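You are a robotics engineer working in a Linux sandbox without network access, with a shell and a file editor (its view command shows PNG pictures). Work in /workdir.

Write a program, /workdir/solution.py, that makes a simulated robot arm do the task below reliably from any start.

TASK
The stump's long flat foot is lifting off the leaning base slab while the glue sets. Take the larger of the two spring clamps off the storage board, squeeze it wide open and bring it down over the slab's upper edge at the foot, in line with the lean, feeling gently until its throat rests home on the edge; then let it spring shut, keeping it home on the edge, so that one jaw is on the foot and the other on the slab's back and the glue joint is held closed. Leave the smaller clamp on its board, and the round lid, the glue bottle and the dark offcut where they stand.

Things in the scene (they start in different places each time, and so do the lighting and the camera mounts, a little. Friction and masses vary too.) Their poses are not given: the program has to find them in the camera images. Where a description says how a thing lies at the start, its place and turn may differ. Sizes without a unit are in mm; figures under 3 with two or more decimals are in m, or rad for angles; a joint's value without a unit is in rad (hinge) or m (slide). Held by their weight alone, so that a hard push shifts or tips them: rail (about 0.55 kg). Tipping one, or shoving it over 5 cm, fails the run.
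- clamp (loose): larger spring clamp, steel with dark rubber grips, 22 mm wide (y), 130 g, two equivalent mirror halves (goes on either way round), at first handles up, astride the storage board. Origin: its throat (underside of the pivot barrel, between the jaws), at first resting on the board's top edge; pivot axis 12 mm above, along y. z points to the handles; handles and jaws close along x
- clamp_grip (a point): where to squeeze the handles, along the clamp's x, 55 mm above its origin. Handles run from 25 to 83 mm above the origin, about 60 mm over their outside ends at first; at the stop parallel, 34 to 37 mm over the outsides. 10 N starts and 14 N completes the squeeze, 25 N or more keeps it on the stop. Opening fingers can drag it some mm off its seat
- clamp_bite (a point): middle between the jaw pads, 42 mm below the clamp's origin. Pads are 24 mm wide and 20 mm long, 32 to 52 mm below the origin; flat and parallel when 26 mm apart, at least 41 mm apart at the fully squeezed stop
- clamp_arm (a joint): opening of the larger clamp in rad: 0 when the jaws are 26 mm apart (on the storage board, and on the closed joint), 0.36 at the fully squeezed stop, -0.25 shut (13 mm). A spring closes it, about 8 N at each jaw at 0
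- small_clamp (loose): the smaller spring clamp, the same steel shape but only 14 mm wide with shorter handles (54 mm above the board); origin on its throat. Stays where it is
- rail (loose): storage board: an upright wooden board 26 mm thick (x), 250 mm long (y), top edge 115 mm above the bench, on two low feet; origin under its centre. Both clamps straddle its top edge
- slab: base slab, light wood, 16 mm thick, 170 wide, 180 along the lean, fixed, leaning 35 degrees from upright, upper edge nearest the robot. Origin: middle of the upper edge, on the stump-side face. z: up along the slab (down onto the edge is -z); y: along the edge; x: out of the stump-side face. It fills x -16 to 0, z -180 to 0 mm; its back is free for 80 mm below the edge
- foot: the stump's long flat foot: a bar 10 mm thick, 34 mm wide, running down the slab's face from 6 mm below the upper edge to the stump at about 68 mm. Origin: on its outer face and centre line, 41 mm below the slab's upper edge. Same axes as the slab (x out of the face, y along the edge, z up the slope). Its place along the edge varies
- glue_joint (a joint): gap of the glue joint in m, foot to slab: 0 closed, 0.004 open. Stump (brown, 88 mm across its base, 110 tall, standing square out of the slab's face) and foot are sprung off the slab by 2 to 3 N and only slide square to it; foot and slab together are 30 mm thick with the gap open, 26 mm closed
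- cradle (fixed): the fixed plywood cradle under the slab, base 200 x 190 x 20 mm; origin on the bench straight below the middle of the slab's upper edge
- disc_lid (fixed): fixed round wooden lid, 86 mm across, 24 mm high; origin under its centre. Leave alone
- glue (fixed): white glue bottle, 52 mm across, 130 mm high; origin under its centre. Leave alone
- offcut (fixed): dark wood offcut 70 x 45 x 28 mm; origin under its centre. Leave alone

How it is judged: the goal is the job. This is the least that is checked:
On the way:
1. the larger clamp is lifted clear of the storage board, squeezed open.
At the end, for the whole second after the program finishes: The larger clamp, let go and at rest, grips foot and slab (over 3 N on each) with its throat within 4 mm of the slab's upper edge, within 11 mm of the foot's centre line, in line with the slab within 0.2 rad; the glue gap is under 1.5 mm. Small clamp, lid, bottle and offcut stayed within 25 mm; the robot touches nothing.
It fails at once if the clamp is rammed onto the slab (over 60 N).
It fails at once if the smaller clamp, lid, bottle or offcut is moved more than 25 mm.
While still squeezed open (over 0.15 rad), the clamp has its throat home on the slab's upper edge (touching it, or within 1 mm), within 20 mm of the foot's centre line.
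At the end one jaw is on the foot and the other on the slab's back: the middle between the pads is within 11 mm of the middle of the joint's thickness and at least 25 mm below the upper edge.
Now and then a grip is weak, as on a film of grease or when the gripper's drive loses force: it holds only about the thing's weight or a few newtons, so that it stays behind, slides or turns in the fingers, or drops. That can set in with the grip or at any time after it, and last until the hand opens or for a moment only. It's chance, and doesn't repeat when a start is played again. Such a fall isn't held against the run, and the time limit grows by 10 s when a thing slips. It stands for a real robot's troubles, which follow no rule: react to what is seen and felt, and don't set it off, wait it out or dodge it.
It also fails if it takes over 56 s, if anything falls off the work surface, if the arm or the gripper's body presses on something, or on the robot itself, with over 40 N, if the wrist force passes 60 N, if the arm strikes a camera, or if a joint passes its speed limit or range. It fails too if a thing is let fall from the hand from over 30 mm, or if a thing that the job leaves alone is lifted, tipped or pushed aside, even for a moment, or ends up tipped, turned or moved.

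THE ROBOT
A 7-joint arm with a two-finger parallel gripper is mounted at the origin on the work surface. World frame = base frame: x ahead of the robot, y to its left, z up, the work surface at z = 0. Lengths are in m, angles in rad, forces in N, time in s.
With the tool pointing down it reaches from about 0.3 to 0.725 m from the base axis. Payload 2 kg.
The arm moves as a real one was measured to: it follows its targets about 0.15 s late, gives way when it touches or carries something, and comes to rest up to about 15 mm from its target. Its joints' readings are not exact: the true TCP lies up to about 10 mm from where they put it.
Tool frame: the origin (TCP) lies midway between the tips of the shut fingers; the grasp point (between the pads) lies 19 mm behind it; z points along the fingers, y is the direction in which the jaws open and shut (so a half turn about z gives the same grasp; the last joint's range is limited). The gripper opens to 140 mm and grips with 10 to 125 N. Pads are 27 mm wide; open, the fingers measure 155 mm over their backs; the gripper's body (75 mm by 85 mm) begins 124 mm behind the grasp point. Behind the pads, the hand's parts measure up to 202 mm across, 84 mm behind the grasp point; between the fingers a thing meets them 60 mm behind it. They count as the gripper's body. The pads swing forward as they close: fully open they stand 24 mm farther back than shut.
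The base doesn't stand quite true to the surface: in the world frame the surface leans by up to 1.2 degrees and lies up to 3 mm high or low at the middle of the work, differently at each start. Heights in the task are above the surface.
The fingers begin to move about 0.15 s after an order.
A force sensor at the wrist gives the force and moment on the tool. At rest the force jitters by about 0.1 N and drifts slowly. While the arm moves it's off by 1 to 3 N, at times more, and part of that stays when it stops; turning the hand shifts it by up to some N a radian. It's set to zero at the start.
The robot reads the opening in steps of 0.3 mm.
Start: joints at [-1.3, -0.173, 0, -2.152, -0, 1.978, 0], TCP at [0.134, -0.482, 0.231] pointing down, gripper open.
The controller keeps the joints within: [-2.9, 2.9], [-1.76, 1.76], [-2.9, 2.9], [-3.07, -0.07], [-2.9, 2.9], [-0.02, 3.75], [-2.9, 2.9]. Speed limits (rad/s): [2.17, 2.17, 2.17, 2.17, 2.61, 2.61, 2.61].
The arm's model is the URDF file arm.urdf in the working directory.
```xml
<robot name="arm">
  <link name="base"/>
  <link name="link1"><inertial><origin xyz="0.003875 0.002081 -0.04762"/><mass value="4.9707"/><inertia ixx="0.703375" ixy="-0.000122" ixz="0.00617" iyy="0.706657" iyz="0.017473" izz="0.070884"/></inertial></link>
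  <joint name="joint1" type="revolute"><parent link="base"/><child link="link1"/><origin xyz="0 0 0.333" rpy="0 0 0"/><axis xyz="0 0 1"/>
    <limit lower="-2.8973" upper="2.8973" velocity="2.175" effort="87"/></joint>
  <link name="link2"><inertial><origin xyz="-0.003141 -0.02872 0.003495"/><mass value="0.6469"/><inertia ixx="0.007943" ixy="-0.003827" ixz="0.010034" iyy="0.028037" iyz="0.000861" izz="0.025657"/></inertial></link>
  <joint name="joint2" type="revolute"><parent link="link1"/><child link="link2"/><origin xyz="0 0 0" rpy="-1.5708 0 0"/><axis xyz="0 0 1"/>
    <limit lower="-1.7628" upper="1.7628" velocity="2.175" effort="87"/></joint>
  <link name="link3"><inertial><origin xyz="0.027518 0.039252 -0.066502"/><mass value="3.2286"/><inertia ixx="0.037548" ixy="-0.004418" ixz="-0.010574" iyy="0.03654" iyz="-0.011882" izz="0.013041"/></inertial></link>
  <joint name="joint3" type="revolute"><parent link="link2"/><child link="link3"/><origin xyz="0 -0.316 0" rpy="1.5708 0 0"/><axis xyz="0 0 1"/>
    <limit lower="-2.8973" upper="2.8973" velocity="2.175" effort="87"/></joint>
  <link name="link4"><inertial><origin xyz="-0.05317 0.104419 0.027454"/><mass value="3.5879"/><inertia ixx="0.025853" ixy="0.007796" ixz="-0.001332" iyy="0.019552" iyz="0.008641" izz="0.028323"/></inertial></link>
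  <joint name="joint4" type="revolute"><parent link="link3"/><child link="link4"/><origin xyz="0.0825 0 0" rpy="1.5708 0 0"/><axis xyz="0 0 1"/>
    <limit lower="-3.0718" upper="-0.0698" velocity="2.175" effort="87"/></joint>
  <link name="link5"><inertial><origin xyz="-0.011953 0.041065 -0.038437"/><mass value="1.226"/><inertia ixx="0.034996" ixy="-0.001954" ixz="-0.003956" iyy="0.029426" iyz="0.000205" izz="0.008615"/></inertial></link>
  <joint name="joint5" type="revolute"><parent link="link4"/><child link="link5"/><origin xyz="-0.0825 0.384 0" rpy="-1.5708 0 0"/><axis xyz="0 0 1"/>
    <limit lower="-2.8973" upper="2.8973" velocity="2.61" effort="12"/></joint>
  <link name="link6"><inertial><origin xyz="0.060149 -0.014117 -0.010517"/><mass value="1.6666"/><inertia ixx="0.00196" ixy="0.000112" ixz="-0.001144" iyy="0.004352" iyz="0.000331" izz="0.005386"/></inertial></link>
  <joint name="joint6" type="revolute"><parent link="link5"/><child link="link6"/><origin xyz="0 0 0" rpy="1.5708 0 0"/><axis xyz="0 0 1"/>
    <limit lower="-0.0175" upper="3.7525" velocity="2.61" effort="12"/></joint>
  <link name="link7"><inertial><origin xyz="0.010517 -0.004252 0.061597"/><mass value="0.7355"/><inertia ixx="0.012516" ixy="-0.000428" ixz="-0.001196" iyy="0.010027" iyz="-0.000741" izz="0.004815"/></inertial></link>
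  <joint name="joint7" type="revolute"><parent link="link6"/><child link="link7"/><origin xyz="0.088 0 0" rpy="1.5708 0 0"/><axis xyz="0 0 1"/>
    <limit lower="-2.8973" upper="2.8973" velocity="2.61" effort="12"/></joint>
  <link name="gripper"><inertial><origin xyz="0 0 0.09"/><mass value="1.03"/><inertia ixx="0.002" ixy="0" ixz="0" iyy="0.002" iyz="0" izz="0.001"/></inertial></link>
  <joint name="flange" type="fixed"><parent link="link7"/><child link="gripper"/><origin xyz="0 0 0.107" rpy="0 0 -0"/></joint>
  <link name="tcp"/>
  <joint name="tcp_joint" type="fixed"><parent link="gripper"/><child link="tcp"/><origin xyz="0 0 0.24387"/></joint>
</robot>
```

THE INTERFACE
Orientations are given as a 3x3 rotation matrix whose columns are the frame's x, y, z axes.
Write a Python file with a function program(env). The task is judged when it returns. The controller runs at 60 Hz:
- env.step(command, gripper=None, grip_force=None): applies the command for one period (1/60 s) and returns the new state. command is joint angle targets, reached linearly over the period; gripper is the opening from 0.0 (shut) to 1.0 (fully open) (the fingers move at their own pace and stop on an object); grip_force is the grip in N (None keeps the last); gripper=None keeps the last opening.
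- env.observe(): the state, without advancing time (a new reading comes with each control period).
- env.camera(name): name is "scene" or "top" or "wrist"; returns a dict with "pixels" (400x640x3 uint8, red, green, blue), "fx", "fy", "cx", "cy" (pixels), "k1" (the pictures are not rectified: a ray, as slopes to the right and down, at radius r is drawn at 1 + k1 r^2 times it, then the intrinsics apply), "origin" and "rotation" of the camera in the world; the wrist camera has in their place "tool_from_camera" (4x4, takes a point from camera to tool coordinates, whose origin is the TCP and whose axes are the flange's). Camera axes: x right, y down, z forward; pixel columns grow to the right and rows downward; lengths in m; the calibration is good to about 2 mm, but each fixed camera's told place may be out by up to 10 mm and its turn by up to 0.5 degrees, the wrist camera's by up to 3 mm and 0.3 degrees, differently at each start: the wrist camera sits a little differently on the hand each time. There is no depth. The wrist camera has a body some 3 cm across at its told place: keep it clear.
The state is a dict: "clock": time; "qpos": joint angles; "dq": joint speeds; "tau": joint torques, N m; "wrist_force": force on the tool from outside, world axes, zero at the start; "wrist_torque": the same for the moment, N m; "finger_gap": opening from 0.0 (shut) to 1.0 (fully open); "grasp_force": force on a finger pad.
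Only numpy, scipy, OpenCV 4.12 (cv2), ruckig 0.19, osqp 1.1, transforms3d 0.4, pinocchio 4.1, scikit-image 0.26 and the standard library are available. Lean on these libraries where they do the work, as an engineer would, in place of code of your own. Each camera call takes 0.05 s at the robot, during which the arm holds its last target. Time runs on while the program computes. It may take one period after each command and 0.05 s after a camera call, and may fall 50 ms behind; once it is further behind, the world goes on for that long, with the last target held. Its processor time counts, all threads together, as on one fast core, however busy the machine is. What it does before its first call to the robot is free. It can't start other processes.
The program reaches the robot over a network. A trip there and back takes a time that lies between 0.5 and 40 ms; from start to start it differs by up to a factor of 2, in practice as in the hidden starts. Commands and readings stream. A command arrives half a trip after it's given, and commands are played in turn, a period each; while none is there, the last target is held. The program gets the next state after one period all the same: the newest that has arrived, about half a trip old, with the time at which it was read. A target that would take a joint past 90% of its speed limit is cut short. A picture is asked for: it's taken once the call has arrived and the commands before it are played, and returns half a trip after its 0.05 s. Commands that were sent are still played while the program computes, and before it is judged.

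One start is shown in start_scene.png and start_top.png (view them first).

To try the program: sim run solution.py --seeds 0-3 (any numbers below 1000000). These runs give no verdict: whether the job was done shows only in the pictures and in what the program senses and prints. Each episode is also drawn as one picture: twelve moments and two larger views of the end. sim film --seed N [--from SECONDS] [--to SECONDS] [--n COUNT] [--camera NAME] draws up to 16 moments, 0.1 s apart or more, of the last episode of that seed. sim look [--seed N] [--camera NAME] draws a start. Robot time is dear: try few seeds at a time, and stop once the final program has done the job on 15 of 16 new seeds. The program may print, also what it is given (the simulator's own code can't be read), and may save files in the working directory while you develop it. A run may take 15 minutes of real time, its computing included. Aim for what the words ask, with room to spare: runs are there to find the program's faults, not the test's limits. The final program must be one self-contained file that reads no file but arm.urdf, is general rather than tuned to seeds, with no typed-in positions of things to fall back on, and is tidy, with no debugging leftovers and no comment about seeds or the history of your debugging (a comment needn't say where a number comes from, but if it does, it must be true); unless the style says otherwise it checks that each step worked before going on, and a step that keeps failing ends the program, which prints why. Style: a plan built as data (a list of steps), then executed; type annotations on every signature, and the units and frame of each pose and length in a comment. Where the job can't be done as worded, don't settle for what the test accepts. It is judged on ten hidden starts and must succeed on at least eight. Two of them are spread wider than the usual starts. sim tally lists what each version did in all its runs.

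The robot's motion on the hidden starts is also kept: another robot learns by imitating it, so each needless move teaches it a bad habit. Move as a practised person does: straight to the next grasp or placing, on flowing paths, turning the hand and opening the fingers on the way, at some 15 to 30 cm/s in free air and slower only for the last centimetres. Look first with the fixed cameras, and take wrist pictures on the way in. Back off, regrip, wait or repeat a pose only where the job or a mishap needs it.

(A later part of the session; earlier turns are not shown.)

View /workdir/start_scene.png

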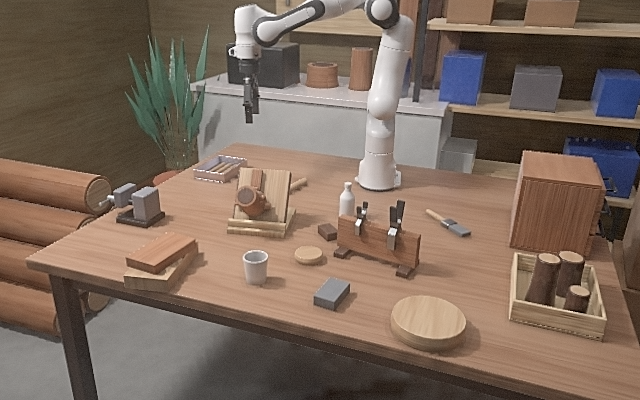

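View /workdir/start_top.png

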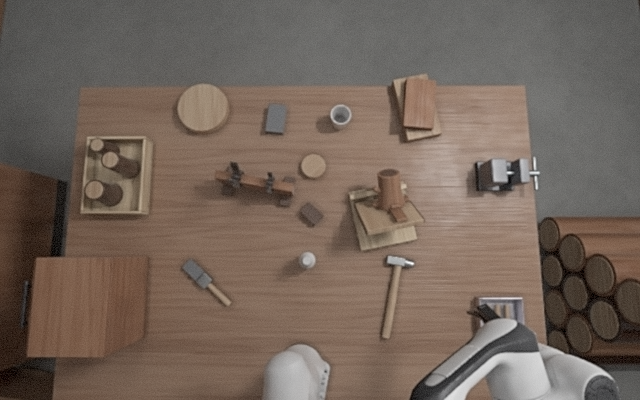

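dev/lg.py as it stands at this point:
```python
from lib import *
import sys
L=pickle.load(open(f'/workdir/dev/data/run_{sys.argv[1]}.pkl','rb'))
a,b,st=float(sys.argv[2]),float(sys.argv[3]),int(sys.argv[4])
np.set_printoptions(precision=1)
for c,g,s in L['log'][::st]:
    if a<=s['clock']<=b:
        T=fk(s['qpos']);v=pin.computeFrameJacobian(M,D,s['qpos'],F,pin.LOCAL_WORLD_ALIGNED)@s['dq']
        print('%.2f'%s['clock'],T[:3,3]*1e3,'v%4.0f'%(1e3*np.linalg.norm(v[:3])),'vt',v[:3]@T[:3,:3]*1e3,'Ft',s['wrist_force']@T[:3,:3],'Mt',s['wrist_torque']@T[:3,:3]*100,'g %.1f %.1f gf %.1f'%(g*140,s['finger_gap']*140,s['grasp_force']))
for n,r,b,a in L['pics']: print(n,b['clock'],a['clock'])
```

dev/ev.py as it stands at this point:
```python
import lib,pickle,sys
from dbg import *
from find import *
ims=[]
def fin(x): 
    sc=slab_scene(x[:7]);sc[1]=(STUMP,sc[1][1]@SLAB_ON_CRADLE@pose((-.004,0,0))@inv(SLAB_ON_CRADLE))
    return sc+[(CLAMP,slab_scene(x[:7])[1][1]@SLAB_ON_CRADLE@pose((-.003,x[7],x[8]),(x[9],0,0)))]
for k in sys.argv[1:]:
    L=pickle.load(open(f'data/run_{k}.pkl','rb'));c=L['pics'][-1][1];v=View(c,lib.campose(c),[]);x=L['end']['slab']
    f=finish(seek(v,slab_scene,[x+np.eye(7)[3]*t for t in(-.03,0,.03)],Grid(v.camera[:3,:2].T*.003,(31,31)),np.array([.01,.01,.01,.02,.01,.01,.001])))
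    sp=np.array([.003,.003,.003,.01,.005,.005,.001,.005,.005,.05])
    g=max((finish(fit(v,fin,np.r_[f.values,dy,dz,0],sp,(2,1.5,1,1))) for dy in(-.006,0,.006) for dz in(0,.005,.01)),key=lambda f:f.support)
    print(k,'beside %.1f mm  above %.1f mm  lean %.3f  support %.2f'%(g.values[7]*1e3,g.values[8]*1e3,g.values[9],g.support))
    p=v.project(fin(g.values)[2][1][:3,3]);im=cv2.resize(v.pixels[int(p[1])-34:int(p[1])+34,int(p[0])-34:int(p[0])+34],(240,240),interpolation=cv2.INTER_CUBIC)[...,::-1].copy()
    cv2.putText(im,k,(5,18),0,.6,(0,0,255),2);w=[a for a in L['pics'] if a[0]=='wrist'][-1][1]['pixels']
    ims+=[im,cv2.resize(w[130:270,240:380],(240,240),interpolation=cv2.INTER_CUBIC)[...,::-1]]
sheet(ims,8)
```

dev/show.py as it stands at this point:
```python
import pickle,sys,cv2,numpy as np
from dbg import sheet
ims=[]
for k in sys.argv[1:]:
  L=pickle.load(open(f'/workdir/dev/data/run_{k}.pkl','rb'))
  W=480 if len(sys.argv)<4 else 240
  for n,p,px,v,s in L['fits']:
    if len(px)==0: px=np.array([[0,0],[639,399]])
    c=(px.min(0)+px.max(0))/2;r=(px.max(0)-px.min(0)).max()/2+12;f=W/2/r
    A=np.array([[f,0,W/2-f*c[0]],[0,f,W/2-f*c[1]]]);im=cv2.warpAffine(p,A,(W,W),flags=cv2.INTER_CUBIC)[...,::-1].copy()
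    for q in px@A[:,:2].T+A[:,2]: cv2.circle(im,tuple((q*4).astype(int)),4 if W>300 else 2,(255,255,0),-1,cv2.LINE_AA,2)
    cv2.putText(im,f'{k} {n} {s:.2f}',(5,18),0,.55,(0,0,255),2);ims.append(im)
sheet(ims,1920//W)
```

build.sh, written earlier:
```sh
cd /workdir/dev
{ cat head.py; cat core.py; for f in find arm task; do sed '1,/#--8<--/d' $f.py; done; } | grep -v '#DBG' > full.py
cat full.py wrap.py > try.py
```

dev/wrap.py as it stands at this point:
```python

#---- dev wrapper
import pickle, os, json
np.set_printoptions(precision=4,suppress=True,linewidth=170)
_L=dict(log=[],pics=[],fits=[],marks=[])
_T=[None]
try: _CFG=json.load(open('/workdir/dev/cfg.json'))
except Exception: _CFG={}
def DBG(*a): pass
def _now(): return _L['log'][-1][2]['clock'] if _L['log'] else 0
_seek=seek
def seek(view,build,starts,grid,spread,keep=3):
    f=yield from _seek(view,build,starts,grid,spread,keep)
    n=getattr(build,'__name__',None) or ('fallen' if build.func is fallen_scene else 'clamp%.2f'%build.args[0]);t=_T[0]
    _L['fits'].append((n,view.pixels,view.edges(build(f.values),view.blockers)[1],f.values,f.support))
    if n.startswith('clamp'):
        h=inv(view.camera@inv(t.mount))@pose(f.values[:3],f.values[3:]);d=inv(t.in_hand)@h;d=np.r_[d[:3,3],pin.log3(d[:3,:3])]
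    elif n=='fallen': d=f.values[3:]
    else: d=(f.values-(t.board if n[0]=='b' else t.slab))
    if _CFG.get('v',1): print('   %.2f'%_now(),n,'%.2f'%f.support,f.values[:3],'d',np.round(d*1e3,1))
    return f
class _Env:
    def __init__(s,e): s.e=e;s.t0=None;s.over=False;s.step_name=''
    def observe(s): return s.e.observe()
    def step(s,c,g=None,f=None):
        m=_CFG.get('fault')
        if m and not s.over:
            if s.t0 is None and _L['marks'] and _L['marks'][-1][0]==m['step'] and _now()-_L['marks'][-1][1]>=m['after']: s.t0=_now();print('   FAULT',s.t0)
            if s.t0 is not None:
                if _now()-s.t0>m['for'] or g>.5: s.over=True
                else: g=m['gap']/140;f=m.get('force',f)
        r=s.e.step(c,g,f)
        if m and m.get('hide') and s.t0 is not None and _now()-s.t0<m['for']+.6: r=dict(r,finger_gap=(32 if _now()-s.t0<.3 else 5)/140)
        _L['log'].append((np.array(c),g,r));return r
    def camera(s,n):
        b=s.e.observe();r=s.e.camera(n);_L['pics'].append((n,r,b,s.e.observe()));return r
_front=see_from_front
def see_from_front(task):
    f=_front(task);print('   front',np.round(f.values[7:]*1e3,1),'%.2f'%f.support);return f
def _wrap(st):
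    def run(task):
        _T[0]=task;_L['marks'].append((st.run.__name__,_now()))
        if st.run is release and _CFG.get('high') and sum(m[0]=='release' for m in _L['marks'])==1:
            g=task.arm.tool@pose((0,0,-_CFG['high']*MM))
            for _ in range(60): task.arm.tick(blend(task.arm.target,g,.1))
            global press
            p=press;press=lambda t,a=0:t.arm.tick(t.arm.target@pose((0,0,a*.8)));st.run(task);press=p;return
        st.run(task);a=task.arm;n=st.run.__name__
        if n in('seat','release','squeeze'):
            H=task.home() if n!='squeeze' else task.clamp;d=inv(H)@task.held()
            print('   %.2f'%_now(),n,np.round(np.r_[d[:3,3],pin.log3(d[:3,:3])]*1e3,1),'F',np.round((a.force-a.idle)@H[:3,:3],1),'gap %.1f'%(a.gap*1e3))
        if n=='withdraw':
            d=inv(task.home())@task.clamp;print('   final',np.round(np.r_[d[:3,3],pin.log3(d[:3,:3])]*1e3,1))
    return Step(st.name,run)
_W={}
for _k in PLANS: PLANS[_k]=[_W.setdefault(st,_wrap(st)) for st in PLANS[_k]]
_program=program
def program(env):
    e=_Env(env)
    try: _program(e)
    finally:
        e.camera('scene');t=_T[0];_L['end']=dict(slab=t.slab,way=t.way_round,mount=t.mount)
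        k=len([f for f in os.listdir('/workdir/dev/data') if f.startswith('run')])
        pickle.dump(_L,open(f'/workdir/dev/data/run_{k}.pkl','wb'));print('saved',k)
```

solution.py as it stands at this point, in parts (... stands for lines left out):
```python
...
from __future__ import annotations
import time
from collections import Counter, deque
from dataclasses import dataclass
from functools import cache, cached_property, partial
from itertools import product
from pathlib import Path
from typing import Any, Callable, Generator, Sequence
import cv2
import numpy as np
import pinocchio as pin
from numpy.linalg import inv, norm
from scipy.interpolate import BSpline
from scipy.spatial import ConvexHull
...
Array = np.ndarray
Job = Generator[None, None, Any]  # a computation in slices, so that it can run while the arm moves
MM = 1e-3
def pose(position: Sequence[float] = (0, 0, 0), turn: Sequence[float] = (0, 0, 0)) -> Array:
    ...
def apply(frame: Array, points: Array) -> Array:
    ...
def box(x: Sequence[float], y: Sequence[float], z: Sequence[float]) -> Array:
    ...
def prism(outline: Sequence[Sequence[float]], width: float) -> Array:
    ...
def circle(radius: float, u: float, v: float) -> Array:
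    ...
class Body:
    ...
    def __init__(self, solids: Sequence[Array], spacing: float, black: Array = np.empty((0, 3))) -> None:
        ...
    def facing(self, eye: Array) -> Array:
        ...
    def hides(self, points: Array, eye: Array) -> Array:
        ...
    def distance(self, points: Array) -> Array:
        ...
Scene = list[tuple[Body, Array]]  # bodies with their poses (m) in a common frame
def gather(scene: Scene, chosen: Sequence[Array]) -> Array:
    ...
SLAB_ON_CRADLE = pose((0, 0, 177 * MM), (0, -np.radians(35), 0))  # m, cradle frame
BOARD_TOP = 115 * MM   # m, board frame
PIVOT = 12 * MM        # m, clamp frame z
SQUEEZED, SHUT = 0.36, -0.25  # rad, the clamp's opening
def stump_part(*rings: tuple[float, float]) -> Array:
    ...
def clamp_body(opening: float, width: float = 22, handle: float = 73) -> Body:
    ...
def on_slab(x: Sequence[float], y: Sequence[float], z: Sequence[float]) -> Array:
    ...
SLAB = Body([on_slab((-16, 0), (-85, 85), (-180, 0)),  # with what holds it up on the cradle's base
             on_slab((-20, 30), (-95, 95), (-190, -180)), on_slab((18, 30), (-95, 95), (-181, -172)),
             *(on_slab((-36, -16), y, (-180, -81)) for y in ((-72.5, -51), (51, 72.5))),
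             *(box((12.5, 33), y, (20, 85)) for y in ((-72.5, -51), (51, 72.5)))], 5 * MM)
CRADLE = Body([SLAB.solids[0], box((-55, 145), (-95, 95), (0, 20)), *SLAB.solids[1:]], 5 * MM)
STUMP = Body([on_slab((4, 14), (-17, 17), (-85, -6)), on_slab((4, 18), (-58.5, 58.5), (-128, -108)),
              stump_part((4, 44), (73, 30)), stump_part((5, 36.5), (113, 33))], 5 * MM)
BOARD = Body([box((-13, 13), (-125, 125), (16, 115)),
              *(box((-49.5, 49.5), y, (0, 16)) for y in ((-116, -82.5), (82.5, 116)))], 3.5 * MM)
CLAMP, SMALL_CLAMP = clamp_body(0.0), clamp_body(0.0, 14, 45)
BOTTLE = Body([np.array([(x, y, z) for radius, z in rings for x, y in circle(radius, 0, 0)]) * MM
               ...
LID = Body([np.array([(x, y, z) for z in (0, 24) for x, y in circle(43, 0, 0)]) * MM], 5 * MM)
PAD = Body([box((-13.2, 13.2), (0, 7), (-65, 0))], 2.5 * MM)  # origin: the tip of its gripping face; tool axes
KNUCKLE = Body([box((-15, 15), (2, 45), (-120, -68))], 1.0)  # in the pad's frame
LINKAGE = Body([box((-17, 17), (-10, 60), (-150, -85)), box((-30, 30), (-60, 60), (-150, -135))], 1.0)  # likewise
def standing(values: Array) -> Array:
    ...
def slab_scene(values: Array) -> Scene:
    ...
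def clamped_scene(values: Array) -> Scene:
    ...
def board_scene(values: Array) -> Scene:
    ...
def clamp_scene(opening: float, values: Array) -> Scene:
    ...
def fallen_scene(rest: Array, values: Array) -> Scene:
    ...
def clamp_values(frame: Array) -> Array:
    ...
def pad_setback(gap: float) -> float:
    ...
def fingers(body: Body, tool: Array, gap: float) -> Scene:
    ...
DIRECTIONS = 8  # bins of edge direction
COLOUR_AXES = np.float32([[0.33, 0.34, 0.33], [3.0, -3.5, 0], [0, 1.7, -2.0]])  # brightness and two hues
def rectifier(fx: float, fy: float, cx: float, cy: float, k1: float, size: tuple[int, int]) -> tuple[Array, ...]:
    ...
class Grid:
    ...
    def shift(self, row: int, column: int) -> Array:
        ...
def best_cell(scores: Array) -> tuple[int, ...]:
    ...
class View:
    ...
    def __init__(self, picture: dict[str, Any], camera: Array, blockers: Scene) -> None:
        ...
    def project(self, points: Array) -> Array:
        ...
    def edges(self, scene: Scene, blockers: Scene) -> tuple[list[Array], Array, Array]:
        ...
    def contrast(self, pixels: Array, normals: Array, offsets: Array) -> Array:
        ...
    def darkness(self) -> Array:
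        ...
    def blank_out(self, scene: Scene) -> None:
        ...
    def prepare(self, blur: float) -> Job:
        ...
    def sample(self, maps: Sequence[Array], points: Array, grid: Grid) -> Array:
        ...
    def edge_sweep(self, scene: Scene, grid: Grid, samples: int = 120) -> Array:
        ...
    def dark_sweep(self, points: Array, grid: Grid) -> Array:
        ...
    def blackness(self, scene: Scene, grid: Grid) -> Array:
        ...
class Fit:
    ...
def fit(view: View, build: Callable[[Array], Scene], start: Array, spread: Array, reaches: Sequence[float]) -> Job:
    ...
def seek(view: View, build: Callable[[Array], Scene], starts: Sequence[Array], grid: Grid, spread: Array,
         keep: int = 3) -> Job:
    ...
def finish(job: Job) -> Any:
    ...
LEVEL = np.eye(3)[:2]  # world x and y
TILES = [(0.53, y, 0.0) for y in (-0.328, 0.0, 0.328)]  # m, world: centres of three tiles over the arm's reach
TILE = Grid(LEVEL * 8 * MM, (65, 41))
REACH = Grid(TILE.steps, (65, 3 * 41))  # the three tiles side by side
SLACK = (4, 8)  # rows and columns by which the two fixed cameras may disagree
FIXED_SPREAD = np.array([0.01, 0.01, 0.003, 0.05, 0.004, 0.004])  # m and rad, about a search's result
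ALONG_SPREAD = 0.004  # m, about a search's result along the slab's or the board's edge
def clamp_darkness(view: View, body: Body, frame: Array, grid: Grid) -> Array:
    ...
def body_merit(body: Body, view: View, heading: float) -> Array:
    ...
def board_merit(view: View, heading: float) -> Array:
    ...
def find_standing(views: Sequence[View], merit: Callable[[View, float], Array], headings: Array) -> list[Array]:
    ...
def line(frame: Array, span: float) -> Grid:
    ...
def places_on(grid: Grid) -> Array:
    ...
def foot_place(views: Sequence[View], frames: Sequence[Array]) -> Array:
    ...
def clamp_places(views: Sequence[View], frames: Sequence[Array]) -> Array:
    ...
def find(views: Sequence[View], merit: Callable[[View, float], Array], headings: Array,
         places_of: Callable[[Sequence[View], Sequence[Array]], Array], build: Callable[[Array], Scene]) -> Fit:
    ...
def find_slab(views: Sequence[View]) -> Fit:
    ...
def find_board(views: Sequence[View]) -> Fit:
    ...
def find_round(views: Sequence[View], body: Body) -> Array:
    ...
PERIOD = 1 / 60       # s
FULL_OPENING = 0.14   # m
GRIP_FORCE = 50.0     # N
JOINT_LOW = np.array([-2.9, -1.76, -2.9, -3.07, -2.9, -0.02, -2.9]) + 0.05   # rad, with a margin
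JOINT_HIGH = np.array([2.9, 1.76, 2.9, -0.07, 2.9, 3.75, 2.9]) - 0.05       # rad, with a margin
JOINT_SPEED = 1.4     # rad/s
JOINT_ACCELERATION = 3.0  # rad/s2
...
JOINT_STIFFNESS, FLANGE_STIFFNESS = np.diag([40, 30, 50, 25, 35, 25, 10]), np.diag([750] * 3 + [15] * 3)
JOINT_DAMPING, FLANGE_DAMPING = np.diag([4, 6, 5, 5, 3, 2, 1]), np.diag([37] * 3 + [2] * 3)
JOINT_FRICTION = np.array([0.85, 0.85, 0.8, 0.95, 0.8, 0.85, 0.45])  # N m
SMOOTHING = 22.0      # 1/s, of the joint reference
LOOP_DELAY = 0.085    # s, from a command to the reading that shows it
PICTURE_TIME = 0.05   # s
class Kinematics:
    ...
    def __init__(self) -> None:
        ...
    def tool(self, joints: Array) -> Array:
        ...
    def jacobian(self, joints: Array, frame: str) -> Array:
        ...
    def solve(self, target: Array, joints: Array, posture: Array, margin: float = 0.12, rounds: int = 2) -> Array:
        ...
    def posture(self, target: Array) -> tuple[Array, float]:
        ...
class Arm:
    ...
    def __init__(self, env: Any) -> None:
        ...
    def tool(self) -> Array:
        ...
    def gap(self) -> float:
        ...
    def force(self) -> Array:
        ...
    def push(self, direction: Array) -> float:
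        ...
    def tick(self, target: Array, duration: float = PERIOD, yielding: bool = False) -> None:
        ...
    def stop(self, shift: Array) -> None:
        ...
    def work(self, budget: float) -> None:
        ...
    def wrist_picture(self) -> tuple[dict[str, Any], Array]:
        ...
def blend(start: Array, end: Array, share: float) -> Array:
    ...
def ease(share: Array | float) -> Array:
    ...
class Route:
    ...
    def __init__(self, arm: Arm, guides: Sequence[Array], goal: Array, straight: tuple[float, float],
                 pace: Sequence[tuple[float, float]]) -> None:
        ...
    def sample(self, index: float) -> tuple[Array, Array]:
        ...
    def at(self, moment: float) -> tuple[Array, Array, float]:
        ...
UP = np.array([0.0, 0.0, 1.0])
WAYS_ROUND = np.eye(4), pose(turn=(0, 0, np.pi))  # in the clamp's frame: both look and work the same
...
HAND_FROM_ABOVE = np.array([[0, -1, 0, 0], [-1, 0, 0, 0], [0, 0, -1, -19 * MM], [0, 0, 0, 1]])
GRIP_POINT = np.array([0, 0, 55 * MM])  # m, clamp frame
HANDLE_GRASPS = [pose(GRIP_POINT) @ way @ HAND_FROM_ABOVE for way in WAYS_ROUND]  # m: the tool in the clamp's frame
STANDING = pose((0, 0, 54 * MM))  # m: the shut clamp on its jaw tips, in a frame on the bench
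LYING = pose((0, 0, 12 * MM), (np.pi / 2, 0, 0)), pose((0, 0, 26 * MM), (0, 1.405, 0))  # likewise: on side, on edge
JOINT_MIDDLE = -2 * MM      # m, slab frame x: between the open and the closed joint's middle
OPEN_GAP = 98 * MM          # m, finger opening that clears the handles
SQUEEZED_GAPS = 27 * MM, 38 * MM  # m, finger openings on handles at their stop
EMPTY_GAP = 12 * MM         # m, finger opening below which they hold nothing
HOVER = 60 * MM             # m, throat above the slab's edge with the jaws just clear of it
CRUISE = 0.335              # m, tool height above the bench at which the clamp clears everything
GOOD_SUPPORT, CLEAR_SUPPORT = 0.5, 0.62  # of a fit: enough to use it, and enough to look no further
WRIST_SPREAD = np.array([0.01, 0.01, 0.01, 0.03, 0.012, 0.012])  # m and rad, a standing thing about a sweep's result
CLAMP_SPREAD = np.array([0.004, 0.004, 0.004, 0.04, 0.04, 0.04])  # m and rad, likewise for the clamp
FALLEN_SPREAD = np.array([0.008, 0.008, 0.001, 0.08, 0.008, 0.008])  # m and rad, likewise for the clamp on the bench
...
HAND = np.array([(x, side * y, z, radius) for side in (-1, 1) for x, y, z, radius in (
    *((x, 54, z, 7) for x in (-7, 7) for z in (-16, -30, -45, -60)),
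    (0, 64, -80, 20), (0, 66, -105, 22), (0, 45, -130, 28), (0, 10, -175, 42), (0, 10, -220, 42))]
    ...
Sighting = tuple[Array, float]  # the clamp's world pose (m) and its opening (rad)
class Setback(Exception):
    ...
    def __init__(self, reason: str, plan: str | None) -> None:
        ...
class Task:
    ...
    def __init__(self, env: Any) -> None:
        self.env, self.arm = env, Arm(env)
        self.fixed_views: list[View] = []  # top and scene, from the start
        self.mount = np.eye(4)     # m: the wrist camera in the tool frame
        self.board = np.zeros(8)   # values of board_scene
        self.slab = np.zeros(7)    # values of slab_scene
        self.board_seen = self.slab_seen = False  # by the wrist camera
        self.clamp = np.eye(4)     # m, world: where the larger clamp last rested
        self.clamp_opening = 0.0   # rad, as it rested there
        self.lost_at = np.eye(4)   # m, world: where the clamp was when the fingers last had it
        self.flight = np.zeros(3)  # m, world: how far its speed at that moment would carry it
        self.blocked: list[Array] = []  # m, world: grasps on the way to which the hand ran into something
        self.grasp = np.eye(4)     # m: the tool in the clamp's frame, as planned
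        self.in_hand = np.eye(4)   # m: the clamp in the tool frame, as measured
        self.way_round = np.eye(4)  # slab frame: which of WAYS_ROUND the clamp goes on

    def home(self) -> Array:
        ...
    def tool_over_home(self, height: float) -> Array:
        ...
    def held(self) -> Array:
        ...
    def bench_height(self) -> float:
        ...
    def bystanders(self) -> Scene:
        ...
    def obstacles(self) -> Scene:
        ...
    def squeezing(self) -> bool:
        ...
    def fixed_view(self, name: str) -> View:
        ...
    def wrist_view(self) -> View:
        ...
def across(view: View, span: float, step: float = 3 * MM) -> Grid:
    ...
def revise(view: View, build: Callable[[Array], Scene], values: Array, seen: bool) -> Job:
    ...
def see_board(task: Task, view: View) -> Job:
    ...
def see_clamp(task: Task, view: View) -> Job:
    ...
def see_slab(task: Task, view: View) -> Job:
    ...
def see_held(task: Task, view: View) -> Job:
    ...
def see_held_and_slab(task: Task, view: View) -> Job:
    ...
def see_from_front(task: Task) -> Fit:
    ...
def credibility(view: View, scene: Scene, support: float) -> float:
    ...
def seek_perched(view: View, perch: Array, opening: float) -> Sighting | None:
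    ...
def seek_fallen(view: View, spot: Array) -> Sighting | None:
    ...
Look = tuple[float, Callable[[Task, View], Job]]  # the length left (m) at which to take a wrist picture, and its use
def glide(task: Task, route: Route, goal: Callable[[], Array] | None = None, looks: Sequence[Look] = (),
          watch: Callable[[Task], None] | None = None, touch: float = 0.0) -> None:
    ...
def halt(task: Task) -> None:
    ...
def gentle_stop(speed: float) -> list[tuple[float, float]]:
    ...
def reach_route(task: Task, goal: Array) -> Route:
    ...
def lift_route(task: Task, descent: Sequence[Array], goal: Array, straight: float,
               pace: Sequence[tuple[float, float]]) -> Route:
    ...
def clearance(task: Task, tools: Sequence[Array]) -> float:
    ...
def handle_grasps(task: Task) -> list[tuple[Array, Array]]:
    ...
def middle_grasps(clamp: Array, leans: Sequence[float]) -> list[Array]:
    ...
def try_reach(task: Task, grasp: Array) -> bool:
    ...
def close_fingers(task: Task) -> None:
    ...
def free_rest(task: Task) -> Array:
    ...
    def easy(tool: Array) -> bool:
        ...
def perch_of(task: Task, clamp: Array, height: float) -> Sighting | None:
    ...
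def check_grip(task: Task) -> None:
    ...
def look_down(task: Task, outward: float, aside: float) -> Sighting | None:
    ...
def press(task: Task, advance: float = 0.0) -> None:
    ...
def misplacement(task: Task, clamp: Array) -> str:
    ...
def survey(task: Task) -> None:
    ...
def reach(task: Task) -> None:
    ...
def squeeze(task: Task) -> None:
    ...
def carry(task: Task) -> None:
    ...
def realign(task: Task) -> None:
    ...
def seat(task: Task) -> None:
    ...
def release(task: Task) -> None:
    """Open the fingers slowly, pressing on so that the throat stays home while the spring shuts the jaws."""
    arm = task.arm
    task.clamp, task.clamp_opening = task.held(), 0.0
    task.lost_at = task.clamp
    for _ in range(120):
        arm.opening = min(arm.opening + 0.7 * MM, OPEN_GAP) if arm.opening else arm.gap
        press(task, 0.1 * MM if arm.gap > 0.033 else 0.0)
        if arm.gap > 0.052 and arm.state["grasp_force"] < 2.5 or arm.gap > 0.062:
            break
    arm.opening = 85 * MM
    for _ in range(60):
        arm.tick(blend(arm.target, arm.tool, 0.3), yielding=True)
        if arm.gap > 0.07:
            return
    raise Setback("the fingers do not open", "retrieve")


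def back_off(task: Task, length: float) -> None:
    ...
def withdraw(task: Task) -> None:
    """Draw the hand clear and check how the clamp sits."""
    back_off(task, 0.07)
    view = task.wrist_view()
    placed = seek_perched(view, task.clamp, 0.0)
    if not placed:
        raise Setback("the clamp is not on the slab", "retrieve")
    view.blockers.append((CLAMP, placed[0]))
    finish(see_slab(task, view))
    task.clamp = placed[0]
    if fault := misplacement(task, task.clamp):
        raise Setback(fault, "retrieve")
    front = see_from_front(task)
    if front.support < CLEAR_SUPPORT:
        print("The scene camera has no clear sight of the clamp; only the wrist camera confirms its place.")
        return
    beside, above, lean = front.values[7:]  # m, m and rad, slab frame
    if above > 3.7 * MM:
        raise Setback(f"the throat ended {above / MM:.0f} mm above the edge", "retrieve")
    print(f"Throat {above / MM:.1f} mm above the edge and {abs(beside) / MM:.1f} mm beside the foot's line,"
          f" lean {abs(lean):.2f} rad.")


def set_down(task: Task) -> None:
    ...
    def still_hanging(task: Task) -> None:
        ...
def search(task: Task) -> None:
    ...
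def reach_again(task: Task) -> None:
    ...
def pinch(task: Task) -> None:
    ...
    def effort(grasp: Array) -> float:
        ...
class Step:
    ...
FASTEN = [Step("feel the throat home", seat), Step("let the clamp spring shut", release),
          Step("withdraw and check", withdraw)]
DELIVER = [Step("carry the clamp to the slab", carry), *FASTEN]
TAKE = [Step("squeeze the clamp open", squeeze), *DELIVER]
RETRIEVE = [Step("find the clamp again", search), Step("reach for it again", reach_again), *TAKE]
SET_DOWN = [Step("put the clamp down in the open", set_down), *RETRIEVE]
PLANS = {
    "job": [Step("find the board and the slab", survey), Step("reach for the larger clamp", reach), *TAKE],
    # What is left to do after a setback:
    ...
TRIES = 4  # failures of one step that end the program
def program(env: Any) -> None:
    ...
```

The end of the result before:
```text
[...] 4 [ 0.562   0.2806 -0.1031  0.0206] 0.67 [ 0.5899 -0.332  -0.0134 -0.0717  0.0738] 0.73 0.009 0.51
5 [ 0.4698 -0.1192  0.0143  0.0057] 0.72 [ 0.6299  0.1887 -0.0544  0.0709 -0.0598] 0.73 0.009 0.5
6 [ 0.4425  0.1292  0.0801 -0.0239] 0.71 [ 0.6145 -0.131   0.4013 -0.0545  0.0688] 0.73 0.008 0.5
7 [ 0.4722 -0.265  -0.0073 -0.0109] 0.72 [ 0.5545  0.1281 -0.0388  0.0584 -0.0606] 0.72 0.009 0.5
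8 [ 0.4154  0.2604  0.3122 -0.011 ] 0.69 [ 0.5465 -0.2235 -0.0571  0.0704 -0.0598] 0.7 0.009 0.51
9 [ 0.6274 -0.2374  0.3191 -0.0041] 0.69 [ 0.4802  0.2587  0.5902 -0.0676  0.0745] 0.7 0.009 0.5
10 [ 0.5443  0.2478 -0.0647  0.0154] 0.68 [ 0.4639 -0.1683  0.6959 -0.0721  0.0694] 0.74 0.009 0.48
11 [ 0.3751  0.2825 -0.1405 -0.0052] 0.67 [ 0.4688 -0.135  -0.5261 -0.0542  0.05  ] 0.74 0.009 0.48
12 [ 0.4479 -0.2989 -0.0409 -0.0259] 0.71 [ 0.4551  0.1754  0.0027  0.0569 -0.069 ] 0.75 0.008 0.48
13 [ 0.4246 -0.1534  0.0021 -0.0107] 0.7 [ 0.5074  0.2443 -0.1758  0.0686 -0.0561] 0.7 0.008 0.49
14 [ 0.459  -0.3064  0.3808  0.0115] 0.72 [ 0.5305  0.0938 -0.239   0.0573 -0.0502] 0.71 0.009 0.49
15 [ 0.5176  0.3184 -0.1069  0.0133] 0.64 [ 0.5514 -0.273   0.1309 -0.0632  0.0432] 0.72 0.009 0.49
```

```bash
cd /workdir; sim run solution.py --seeds 104-109
```

```text
seed 104: ran (14.52 s, 0.8 s of it while the program computed)
  peaks (forces smoothed over 0.04 s; joint_speed as a share of its limit): {'wrist_N': 8.7, 'joint_speed': 0.42}
  printed:
    Throat -1.2 mm above the edge and 2.4 mm beside the foot's line, lean 0.03 rad.
    12.9 s: the clamp is on the joint.
seed 105: ran (13.83 s, 0.78 s of it while the program computed)
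  peaks (forces smoothed over 0.04 s; joint_speed as a share of its limit): {'wrist_N': 9.44, 'joint_speed': 0.39}
  printed:
    Throat -0.3 mm above the edge and 2.9 mm beside the foot's line, lean 0.01 rad.
    12.2 s: the clamp is on the joint.
seed 106: ran (14.05 s, 0.9 s of it while the program computed)
  peaks (forces smoothed over 0.04 s; joint_speed as a share of its limit): {'wrist_N': 10.15, 'joint_speed': 0.46}
  printed:
    Throat -0.0 mm above the edge and 4.2 mm beside the foot's line, lean 0.01 rad.
    12.3 s: the clamp is on the joint.
seed 107: ran (13.77 s, 0.84 s of it while the program computed)
  peaks (forces smoothed over 0.04 s; joint_speed as a share of its limit): {'wrist_N': 13.45, 'joint_speed': 0.38}
  printed:
    Throat 1.2 mm above the edge and 2.3 mm beside the foot's line, lean 0.02 rad.
    12.2 s: the clamp is on the joint.
seed 108: ran (12.94 s, 0.88 s of it while the program computed)
  peaks (forces smoothed over 0.04 s; joint_speed as a share of its limit): {'wrist_N': 13.01, 'joint_speed': 0.4}
  printed:
    Throat -0.1 mm above the edge and 4.9 mm beside the foot's line, lean 0.01 rad.
    11.3 s: the clamp is on the joint.
seed 109: ran (15.67 s, 0.8 s of it while the program computed)
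  peaks (forces smoothed over 0.04 s; joint_speed as a share of its limit): {'wrist_N': 11.25, 'joint_speed': 0.53}
  printed:
    Throat -0.1 mm above the edge and 3.2 mm beside the foot's line, lean 0.01 rad.
    14.1 s: the clamp is on the joint.
seed 104 drawn, picture: /workdir/pics/film_59_104.png
seed 105 drawn, picture: /workdir/pics/film_59_105.png
seed 106 drawn, picture: /workdir/pics/film_59_106.png
seed 107 drawn, picture: /workdir/pics/film_59_107.png
seed 108 drawn, picture: /workdir/pics/film_59_108.png
seed 109 drawn, picture: /workdir/pics/film_59_109.png
6 run
```

```bash
cd /workdir; sim run solution.py --seeds 110-114
```

View /workdir/pics/film_59_108.png

```text
seed 110: ran (15.11 s, 0.87 s of it while the program computed)
  peaks (forces smoothed over 0.04 s; joint_speed as a share of its limit): {'wrist_N': 11.79, 'joint_speed': 0.53}
  printed:
    Throat 0.9 mm above the edge and 3.8 mm beside the foot's line, lean 0.00 rad.
    13.4 s: the clamp is on the joint.
seed 111: ran (13.93 s, 0.87 s of it while the program computed)
  peaks (forces smoothed over 0.04 s; joint_speed as a share of its limit): {'wrist_N': 13.55, 'joint_speed': 0.44}
  printed:
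    Throat -2.1 mm above the edge and 1.1 mm beside the foot's line, lean 0.01 rad.
    12.2 s: the clamp is on the joint.
seed 112: ran (13.25 s, 0.79 s of it while the program computed)
  peaks (forces smoothed over 0.04 s; joint_speed as a share of its limit): {'wrist_N': 14.3, 'joint_speed': 0.37}
  printed:
    Throat -0.0 mm above the edge and 1.3 mm beside the foot's line, lean 0.03 rad.
    11.6 s: the clamp is on the joint.
seed 113: ran (14.48 s, 0.78 s of it while the program computed)
  peaks (forces smoothed over 0.04 s; joint_speed as a share of its limit): {'wrist_N': 9.53, 'joint_speed': 0.38}
  printed:
    Throat 3.4 mm above the edge and 5.3 mm beside the foot's line, lean 0.01 rad.
    12.9 s: the clamp is on the joint.
seed 114: ran (14.3 s, 0.74 s of it while the program computed)
  peaks (forces smoothed over 0.04 s; joint_speed as a share of its limit): {'wrist_N': 8.89, 'joint_speed': 0.34}
  printed:
    Throat 1.0 mm above the edge and 3.1 mm beside the foot's line, lean 0.01 rad.
    12.7 s: the clamp is on the joint.
seed 110 drawn, picture: /workdir/pics/film_64_110.png
seed 111 drawn, picture: /workdir/pics/film_64_111.png
seed 112 drawn, picture: /workdir/pics/film_64_112.png
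seed 113 drawn, picture: /workdir/pics/film_64_113.png
seed 114 drawn, picture: /workdir/pics/film_64_114.png
5 run
```

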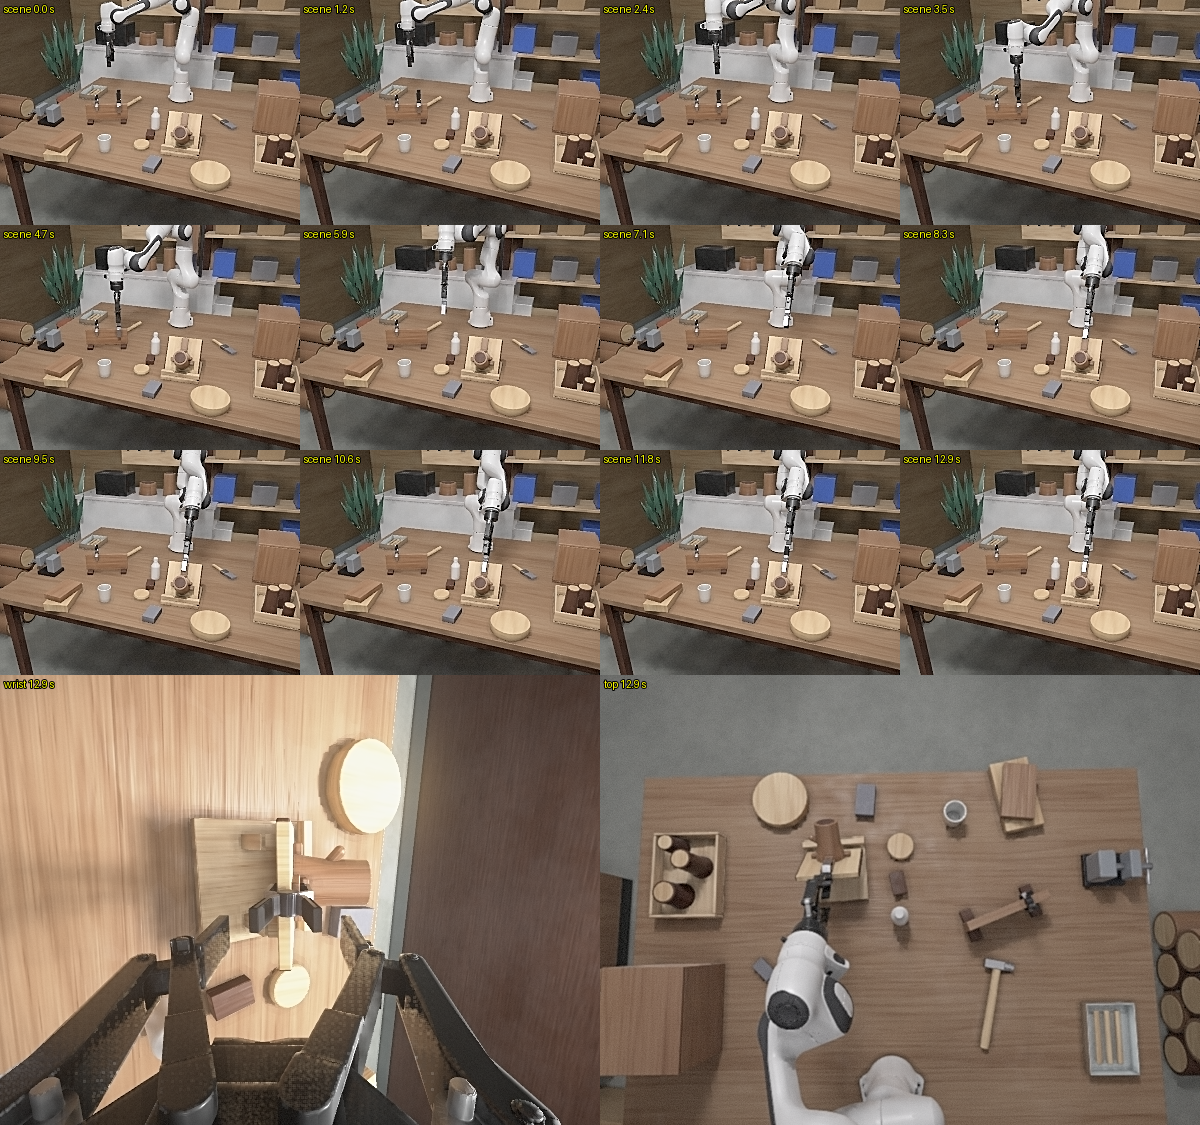

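```bash
cd /workdir; export OMP_NUM_THREADS=1; echo '{"v":0}' > dev/cfg.json; sim run dev/try.py --seeds 113; cd dev; python lg.py 31 10.6 12.5 4 | cut -c1-165 | head -30; python ev.py 31; python show.py 31
```

```text
seed 113: ran (22.91 s, 1.45 s of it while the program computed)
  peaks (forces smoothed over 0.04 s; joint_speed as a share of its limit): {'wrist_N': 11.9, 'joint_speed': 0.38}
  printed:
       5.61 squeeze [ 0.2  0.   0.   3.1 -0.9  2.7] F [-0.1  0.2 -0.6] gap 31.8
       11.17 seat [ 1.5  3.4  4.  -6.5 -5.2 -4.5] F [ 3.3 -2.9  9.2] gap 31.8
       12.18 release [-1.   3.5 -6.8 -2.5  2.2 -5.1] F [-0.2  0.4  1.3] gap 73.3
       front [-6.1  3.9 18.3] 0.70
    13.0 s, withdraw and check: the throat ended 4 mm above the edge
       16.27 squeeze [-1.9 -0.   0.   0.2  6.7  1.3] F [ 0.8 -0.2  0.4] gap 31.6
       19.32 seat [ 2.5  2.7  2.8  1.6 -2.5 -5.6] F [ 3.3 -3.1  9.6] gap 31.6
       20.33 release [-0.4  2.8 -7.9  5.8  5.6 -6.4] F [-0.6  0.3  1.3] gap 73.1
       front [-5.4  3.5 19.6] 0.70
    Throat 3.5 mm above the edge and 5.4 mm beside the foot's line, lean 0.02 rad.
       final [ 1.4  2.6  7.7 -4.6 19.3  0.5]
    21.1 s: the clamp is on the joint.
    saved 31
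seed 113 drawn, picture: /workdir/pics/film_65_113.png
1 run
10.62 [ 452.5 -241.4  219.3] v  25 vt [ 0.2  0.2 24.8] Ft [-0.   0.6  1. ] Mt [-149.    -2.3   -0.6] g 0.0 31.8 gf 52.1
10.69 [ 453.3 -241.3  217.9] v  23 vt [ 0.3  0.2 22.6] Ft [-0.3  1.3  0.6] Mt [-150.1   -2.4   -0.1] g 0.0 31.8 gf 52.1
10.76 [ 454.1 -241.2  216.7] v  22 vt [-0.4  0.9 21.7] Ft [0.2 0.9 0.6] Mt [-148.5   -2.8   -0.8] g 0.0 31.8 gf 52.1
10.82 [ 454.9 -241.1  215.5] v  21 vt [ 0.3  0.3 20.5] Ft [-0.   1.1  0.4] Mt [-149.1   -2.9   -0.5] g 0.0 31.8 gf 52.1
10.89 [ 455.6 -241.1  214.3] v  20 vt [-0.3  0.6 20.3] Ft [-0.1  1.4  0.4] Mt [-149.    -2.4    0. ] g 0.0 31.8 gf 52.1
10.96 [ 456.1 -241.2  213.7] v   4 vt [ 2.1  0.8 -3. ] Ft [-3.   2.9 -8.7] Mt [-235.5 -101.1   -0.7] g 0.0 31.8 gf 53.2
11.08 [ 456.1 -241.3  213.8] v   1 vt [ 0.2  0.5 -0. ] Ft [-3.7  4.3 -8.3] Mt [-275.4 -123.     0.6] g 0.0 31.8 gf 53.1
11.15 [ 456.1 -241.4  213.8] v   0 vt [-0.  -0.3 -0.3] Ft [-3.3  4.6 -8.7] Mt [-280.6 -125.9   -0.4] g 0.0 31.8 gf 53.1
11.22 [ 456.1 -241.4  213.7] v   0 vt [ 0.1  0.1 -0.1] Ft [-3.2  4.1 -8.7] Mt [-277.7 -122.4   -0.3] g 33.2 31.8 gf 53.2
11.28 [ 456.1 -241.3  213.7] v   0 vt [-0.4  0.1  0.2] Ft [-3.2  4.3 -8.9] Mt [-272.6 -122.2    0.7] g 36.0 31.8 gf 53.2
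11.35 [ 456.1 -241.3  213.7] v  13 vt [11.5 -6.4  1.4] Ft [-2.2  2.1 -1.7] Mt [-184.6  -57.9    0. ] g 38.8 32.1 gf 42.9
11.42 [ 456.2 -241.1  213.4] v  13 vt [-7.9  5.8  8.4] Ft [ 0.6  0.7 -0.6] Mt [-144.4   11.5   -0.6] g 41.6 35.0 gf 10.5
11.48 [ 456.3 -240.9  212.6] v  12 vt [ 4.3 -4.  10.8] Ft [-0.3  1.3 -2.4] Mt [-154.3   -9.5   -1.3] g 44.4 37.6 gf 8.5
11.55 [ 456.9 -241.3  212.1] v  12 vt [7.  2.7 9.4] Ft [-1.6  3.4 -9. ] Mt [-251.8  -39.3   -1. ] g 47.2 40.5 gf 8.9
11.62 [ 457.3 -241.7  211.6] v  16 vt [  6.7 -10.7   9.2] Ft [-1.2  2.3 -5.6] Mt [-176.3  -30.4    1.5] g 50.0 43.3 gf 7.6
11.68 [ 458.4 -241.7  211.5] v  16 vt [ -2.  -12.4  10.5] Ft [-0.5  1.7 -5.3] Mt [-175.7  -29.6   -1.7] g 52.8 45.9 gf 7.4
11.75 [ 459.4 -241.4  211.3] v  18 vt [ -1.7 -12.9  12.4] Ft [-0.8  2.  -5. ] Mt [-163.6  -25.    -0.1] g 55.6 48.8 gf 7.1
11.82 [ 460.5 -241.4  211.1] v  17 vt [  1.1 -10.2  13.2] Ft [-0.1  1.3 -5.7] Mt [-156.   -23.6   -1.2] g 58.4 51.7 gf 6.9
11.88 [ 461.5 -241.4  210.7] v  17 vt [-0.5  0.  16.9] Ft [-0.2  1.3 -5. ] Mt [-177.1  -13.3   -1. ] g 61.2 54.5 gf 4.6
11.95 [ 462.1 -241.6  209.6] v  19 vt [ 6.1  1.6 17.5] Ft [-0.8  1.6 -6.4] Mt [-169.4  -13.2    1. ] g 64.0 57.2 gf 4.0
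12.02 [ 462.7 -241.6  208.3] v  36 vt [-11.2   5.2  33.5] Ft [-0.1  0.6 -1.2] Mt [-120.4    1.1    1.4] g 85.0 60.0 gf 0.0
12.08 [ 463.9 -240.8  206.1] v  37 vt [-11.3   6.4  34.1] Ft [-0.5  0.5  0.6] Mt [-120.2   -4.6   -0.3] g 85.0 62.6 gf 0.0
12.15 [ 464.  -240.7  205.8] v  17 vt [  7.9  -7.7 -12.5] Ft [-0.   0.7 -0.7] Mt [-122.5   -1.5   -1.3] g 85.0 66.3 gf 0.0
12.22 [ 464.1 -240.8  206.4] v   1 vt [-0.  -1.   0.1] Ft [-0.3  0.7 -0.8] Mt [-118.6   -8.1    0.6] g 85.0 81.4 gf 0.0
12.28 [ 464.1 -241.   206.5] v   0 vt [ 0.   0.4 -0.3] Ft [ 0.1  0.2 -0.8] Mt [-115.7    1.7    0. ] g 85.0 85.1 gf 0.0
12.35 [ 464.1 -241.   206.7] v  12 vt [ 4. -6. -9.] Ft [ 0.3  0.8 -0.1] Mt [-123.2   -6.2   -0.3] g 85.0 85.1 gf 0.0
12.42 [ 463.8 -241.8  208.3] v  44 vt [ 12.7  -7.9 -41.5] Ft [ 0.7  0.6 -0.4] Mt [-119.7   -3.1    1.6] g 85.0 85.1 gf 0.0
12.48 [ 461.8 -242.5  212.1] v  87 vt [  5.9  -3.8 -86.5] Ft [0.5 0.3 0.4] Mt [-119.7   -2.2   -0.2] g 85.0 85.1 gf 0.0
top 0.0 0.0583
scene 0.0583 0.1083
31 beside -5.6 mm  above 2.5 mm  lean 0.022  support 0.70
```

```bash
cd /workdir/dev; python - <<'E'
def rep(a,b):
    global s
    assert s.count(a)==1,a
    s=s.replace(a,b)
s=open('task.py').read()
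rep('''        self.way_round = np.eye(4) ''','''        self.pressed_home = False  # whether the edge was felt under the throat while the jaws closed
        self.way_round = np.eye(4) ''')
rep('''    arm = task.arm
    task.clamp, task.clamp_opening = task.held(), 0.0
''','''    arm, pushes = task.arm, []
    task.clamp, task.clamp_opening = task.held(), 0.0
''')
rep('''        if arm.gap > 0.052 and arm.state["grasp_force"] < 2.5 or arm.gap > 0.062:
            break
''','''        if 0.042 < arm.gap < 0.052:  # m: the jaws meet the wood
            pushes.append(arm.push(task.home()[:3, 2]))
        if arm.gap > 0.052 and arm.state["grasp_force"] < 2.5 or arm.gap > 0.062:
            break
    task.pressed_home = sum(pushes) > 3 * len(pushes)
''')
rep('''    if above > 3.7 * MM:
''','''    if above > (6 if task.pressed_home else 3) * MM:  # the picture is good to a few mm only; the touch is surer
''')
open('task.py','w').write(s)
s=open('wrap.py').read()
rep("'%.2f'%f.support);return f\ndef _wrap","'%.2f'%f.support,task.pressed_home);return f\ndef _wrap")
open('wrap.py','w').write(s)
E
python - <<'E'
import pickle,numpy as np,lib
for k in list(range(17,23))+list(range(27,32)):
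    L=pickle.load(open(f'data/run_{k}.pkl','rb'));M=L['marks'];o=[]
    for i,(n,t) in enumerate(M):
        if n!='release': continue
        t0=M[i-1][1];S=[s for c,g,s in L['log']]
        f=lambda s:-s['wrist_force']@lib.fk(s['qpos'])[:3,2]
        idle=np.mean([f(s) for s in S if t0+.3<s['clock']<t0+.8])
        o.append(round(np.mean([f(s) for s in S if t<s['clock']<M[i+1][1] and .042<s['finger_gap']*.14<.052])-idle,1))
    print(k,o)
E
echo '{"v":0,"fault":{"step":"carry","after":1.5,"for":0.17,"gap":42}}' > cfg.json; sh build.sh; cp full.py ../solution.py; cd ..; awk 'length>120{print FNR": "length}' solution.py; sim run dev/try.py --seeds 113
```

```text
17 [np.float64(6.1)]
18 [np.float64(6.5)]
19 [np.float64(6.8), np.float64(7.0), np.float64(7.5)]
20 [np.float64(-0.5), np.float64(6.9)]
21 [np.float64(0.1), np.float64(6.6)]
22 [np.float64(6.8)]
27 [np.float64(7.6)]
28 [np.float64(5.0)]
29 [np.float64(7.8)]
30 [np.float64(7.2), np.float64(6.7)]
31 [np.float64(6.1), np.float64(6.0)]
seed 113: ran (15.29 s, 0.9 s of it while the program computed)
  peaks (forces smoothed over 0.04 s; joint_speed as a share of its limit): {'wrist_N': 9.69, 'joint_speed': 0.38}
  printed:
       5.60 squeeze [ 0.2  0.   0.   3.1 -0.8  2.7] F [-0.2  0.2 -0.4] gap 31.6
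       FAULT 7.1
    7.5 s, carry the clamp to the slab: the grip gave way for a moment
       11.79 seat [ 1.   2.   4.   2.7 -6.9 -3.4] F [ 3.2 -3.   9.1] gap 31.6
       12.81 release [-1.3  2.2 -6.4  6.7 -0.1 -3.8] F [-1.2 -0.1  1.8] gap 73.1
       front [-5.7  2.5 19.9] 0.70 True
    Throat 2.5 mm above the edge and 5.7 mm beside the foot's line, lean 0.02 rad.
       final [ 0.   3.1  8.9 -3.  -2.5  0.2]
    13.6 s: the clamp is on the joint.
    saved 32
seed 113 drawn, picture: /workdir/pics/film_66_113.png
1 run
```

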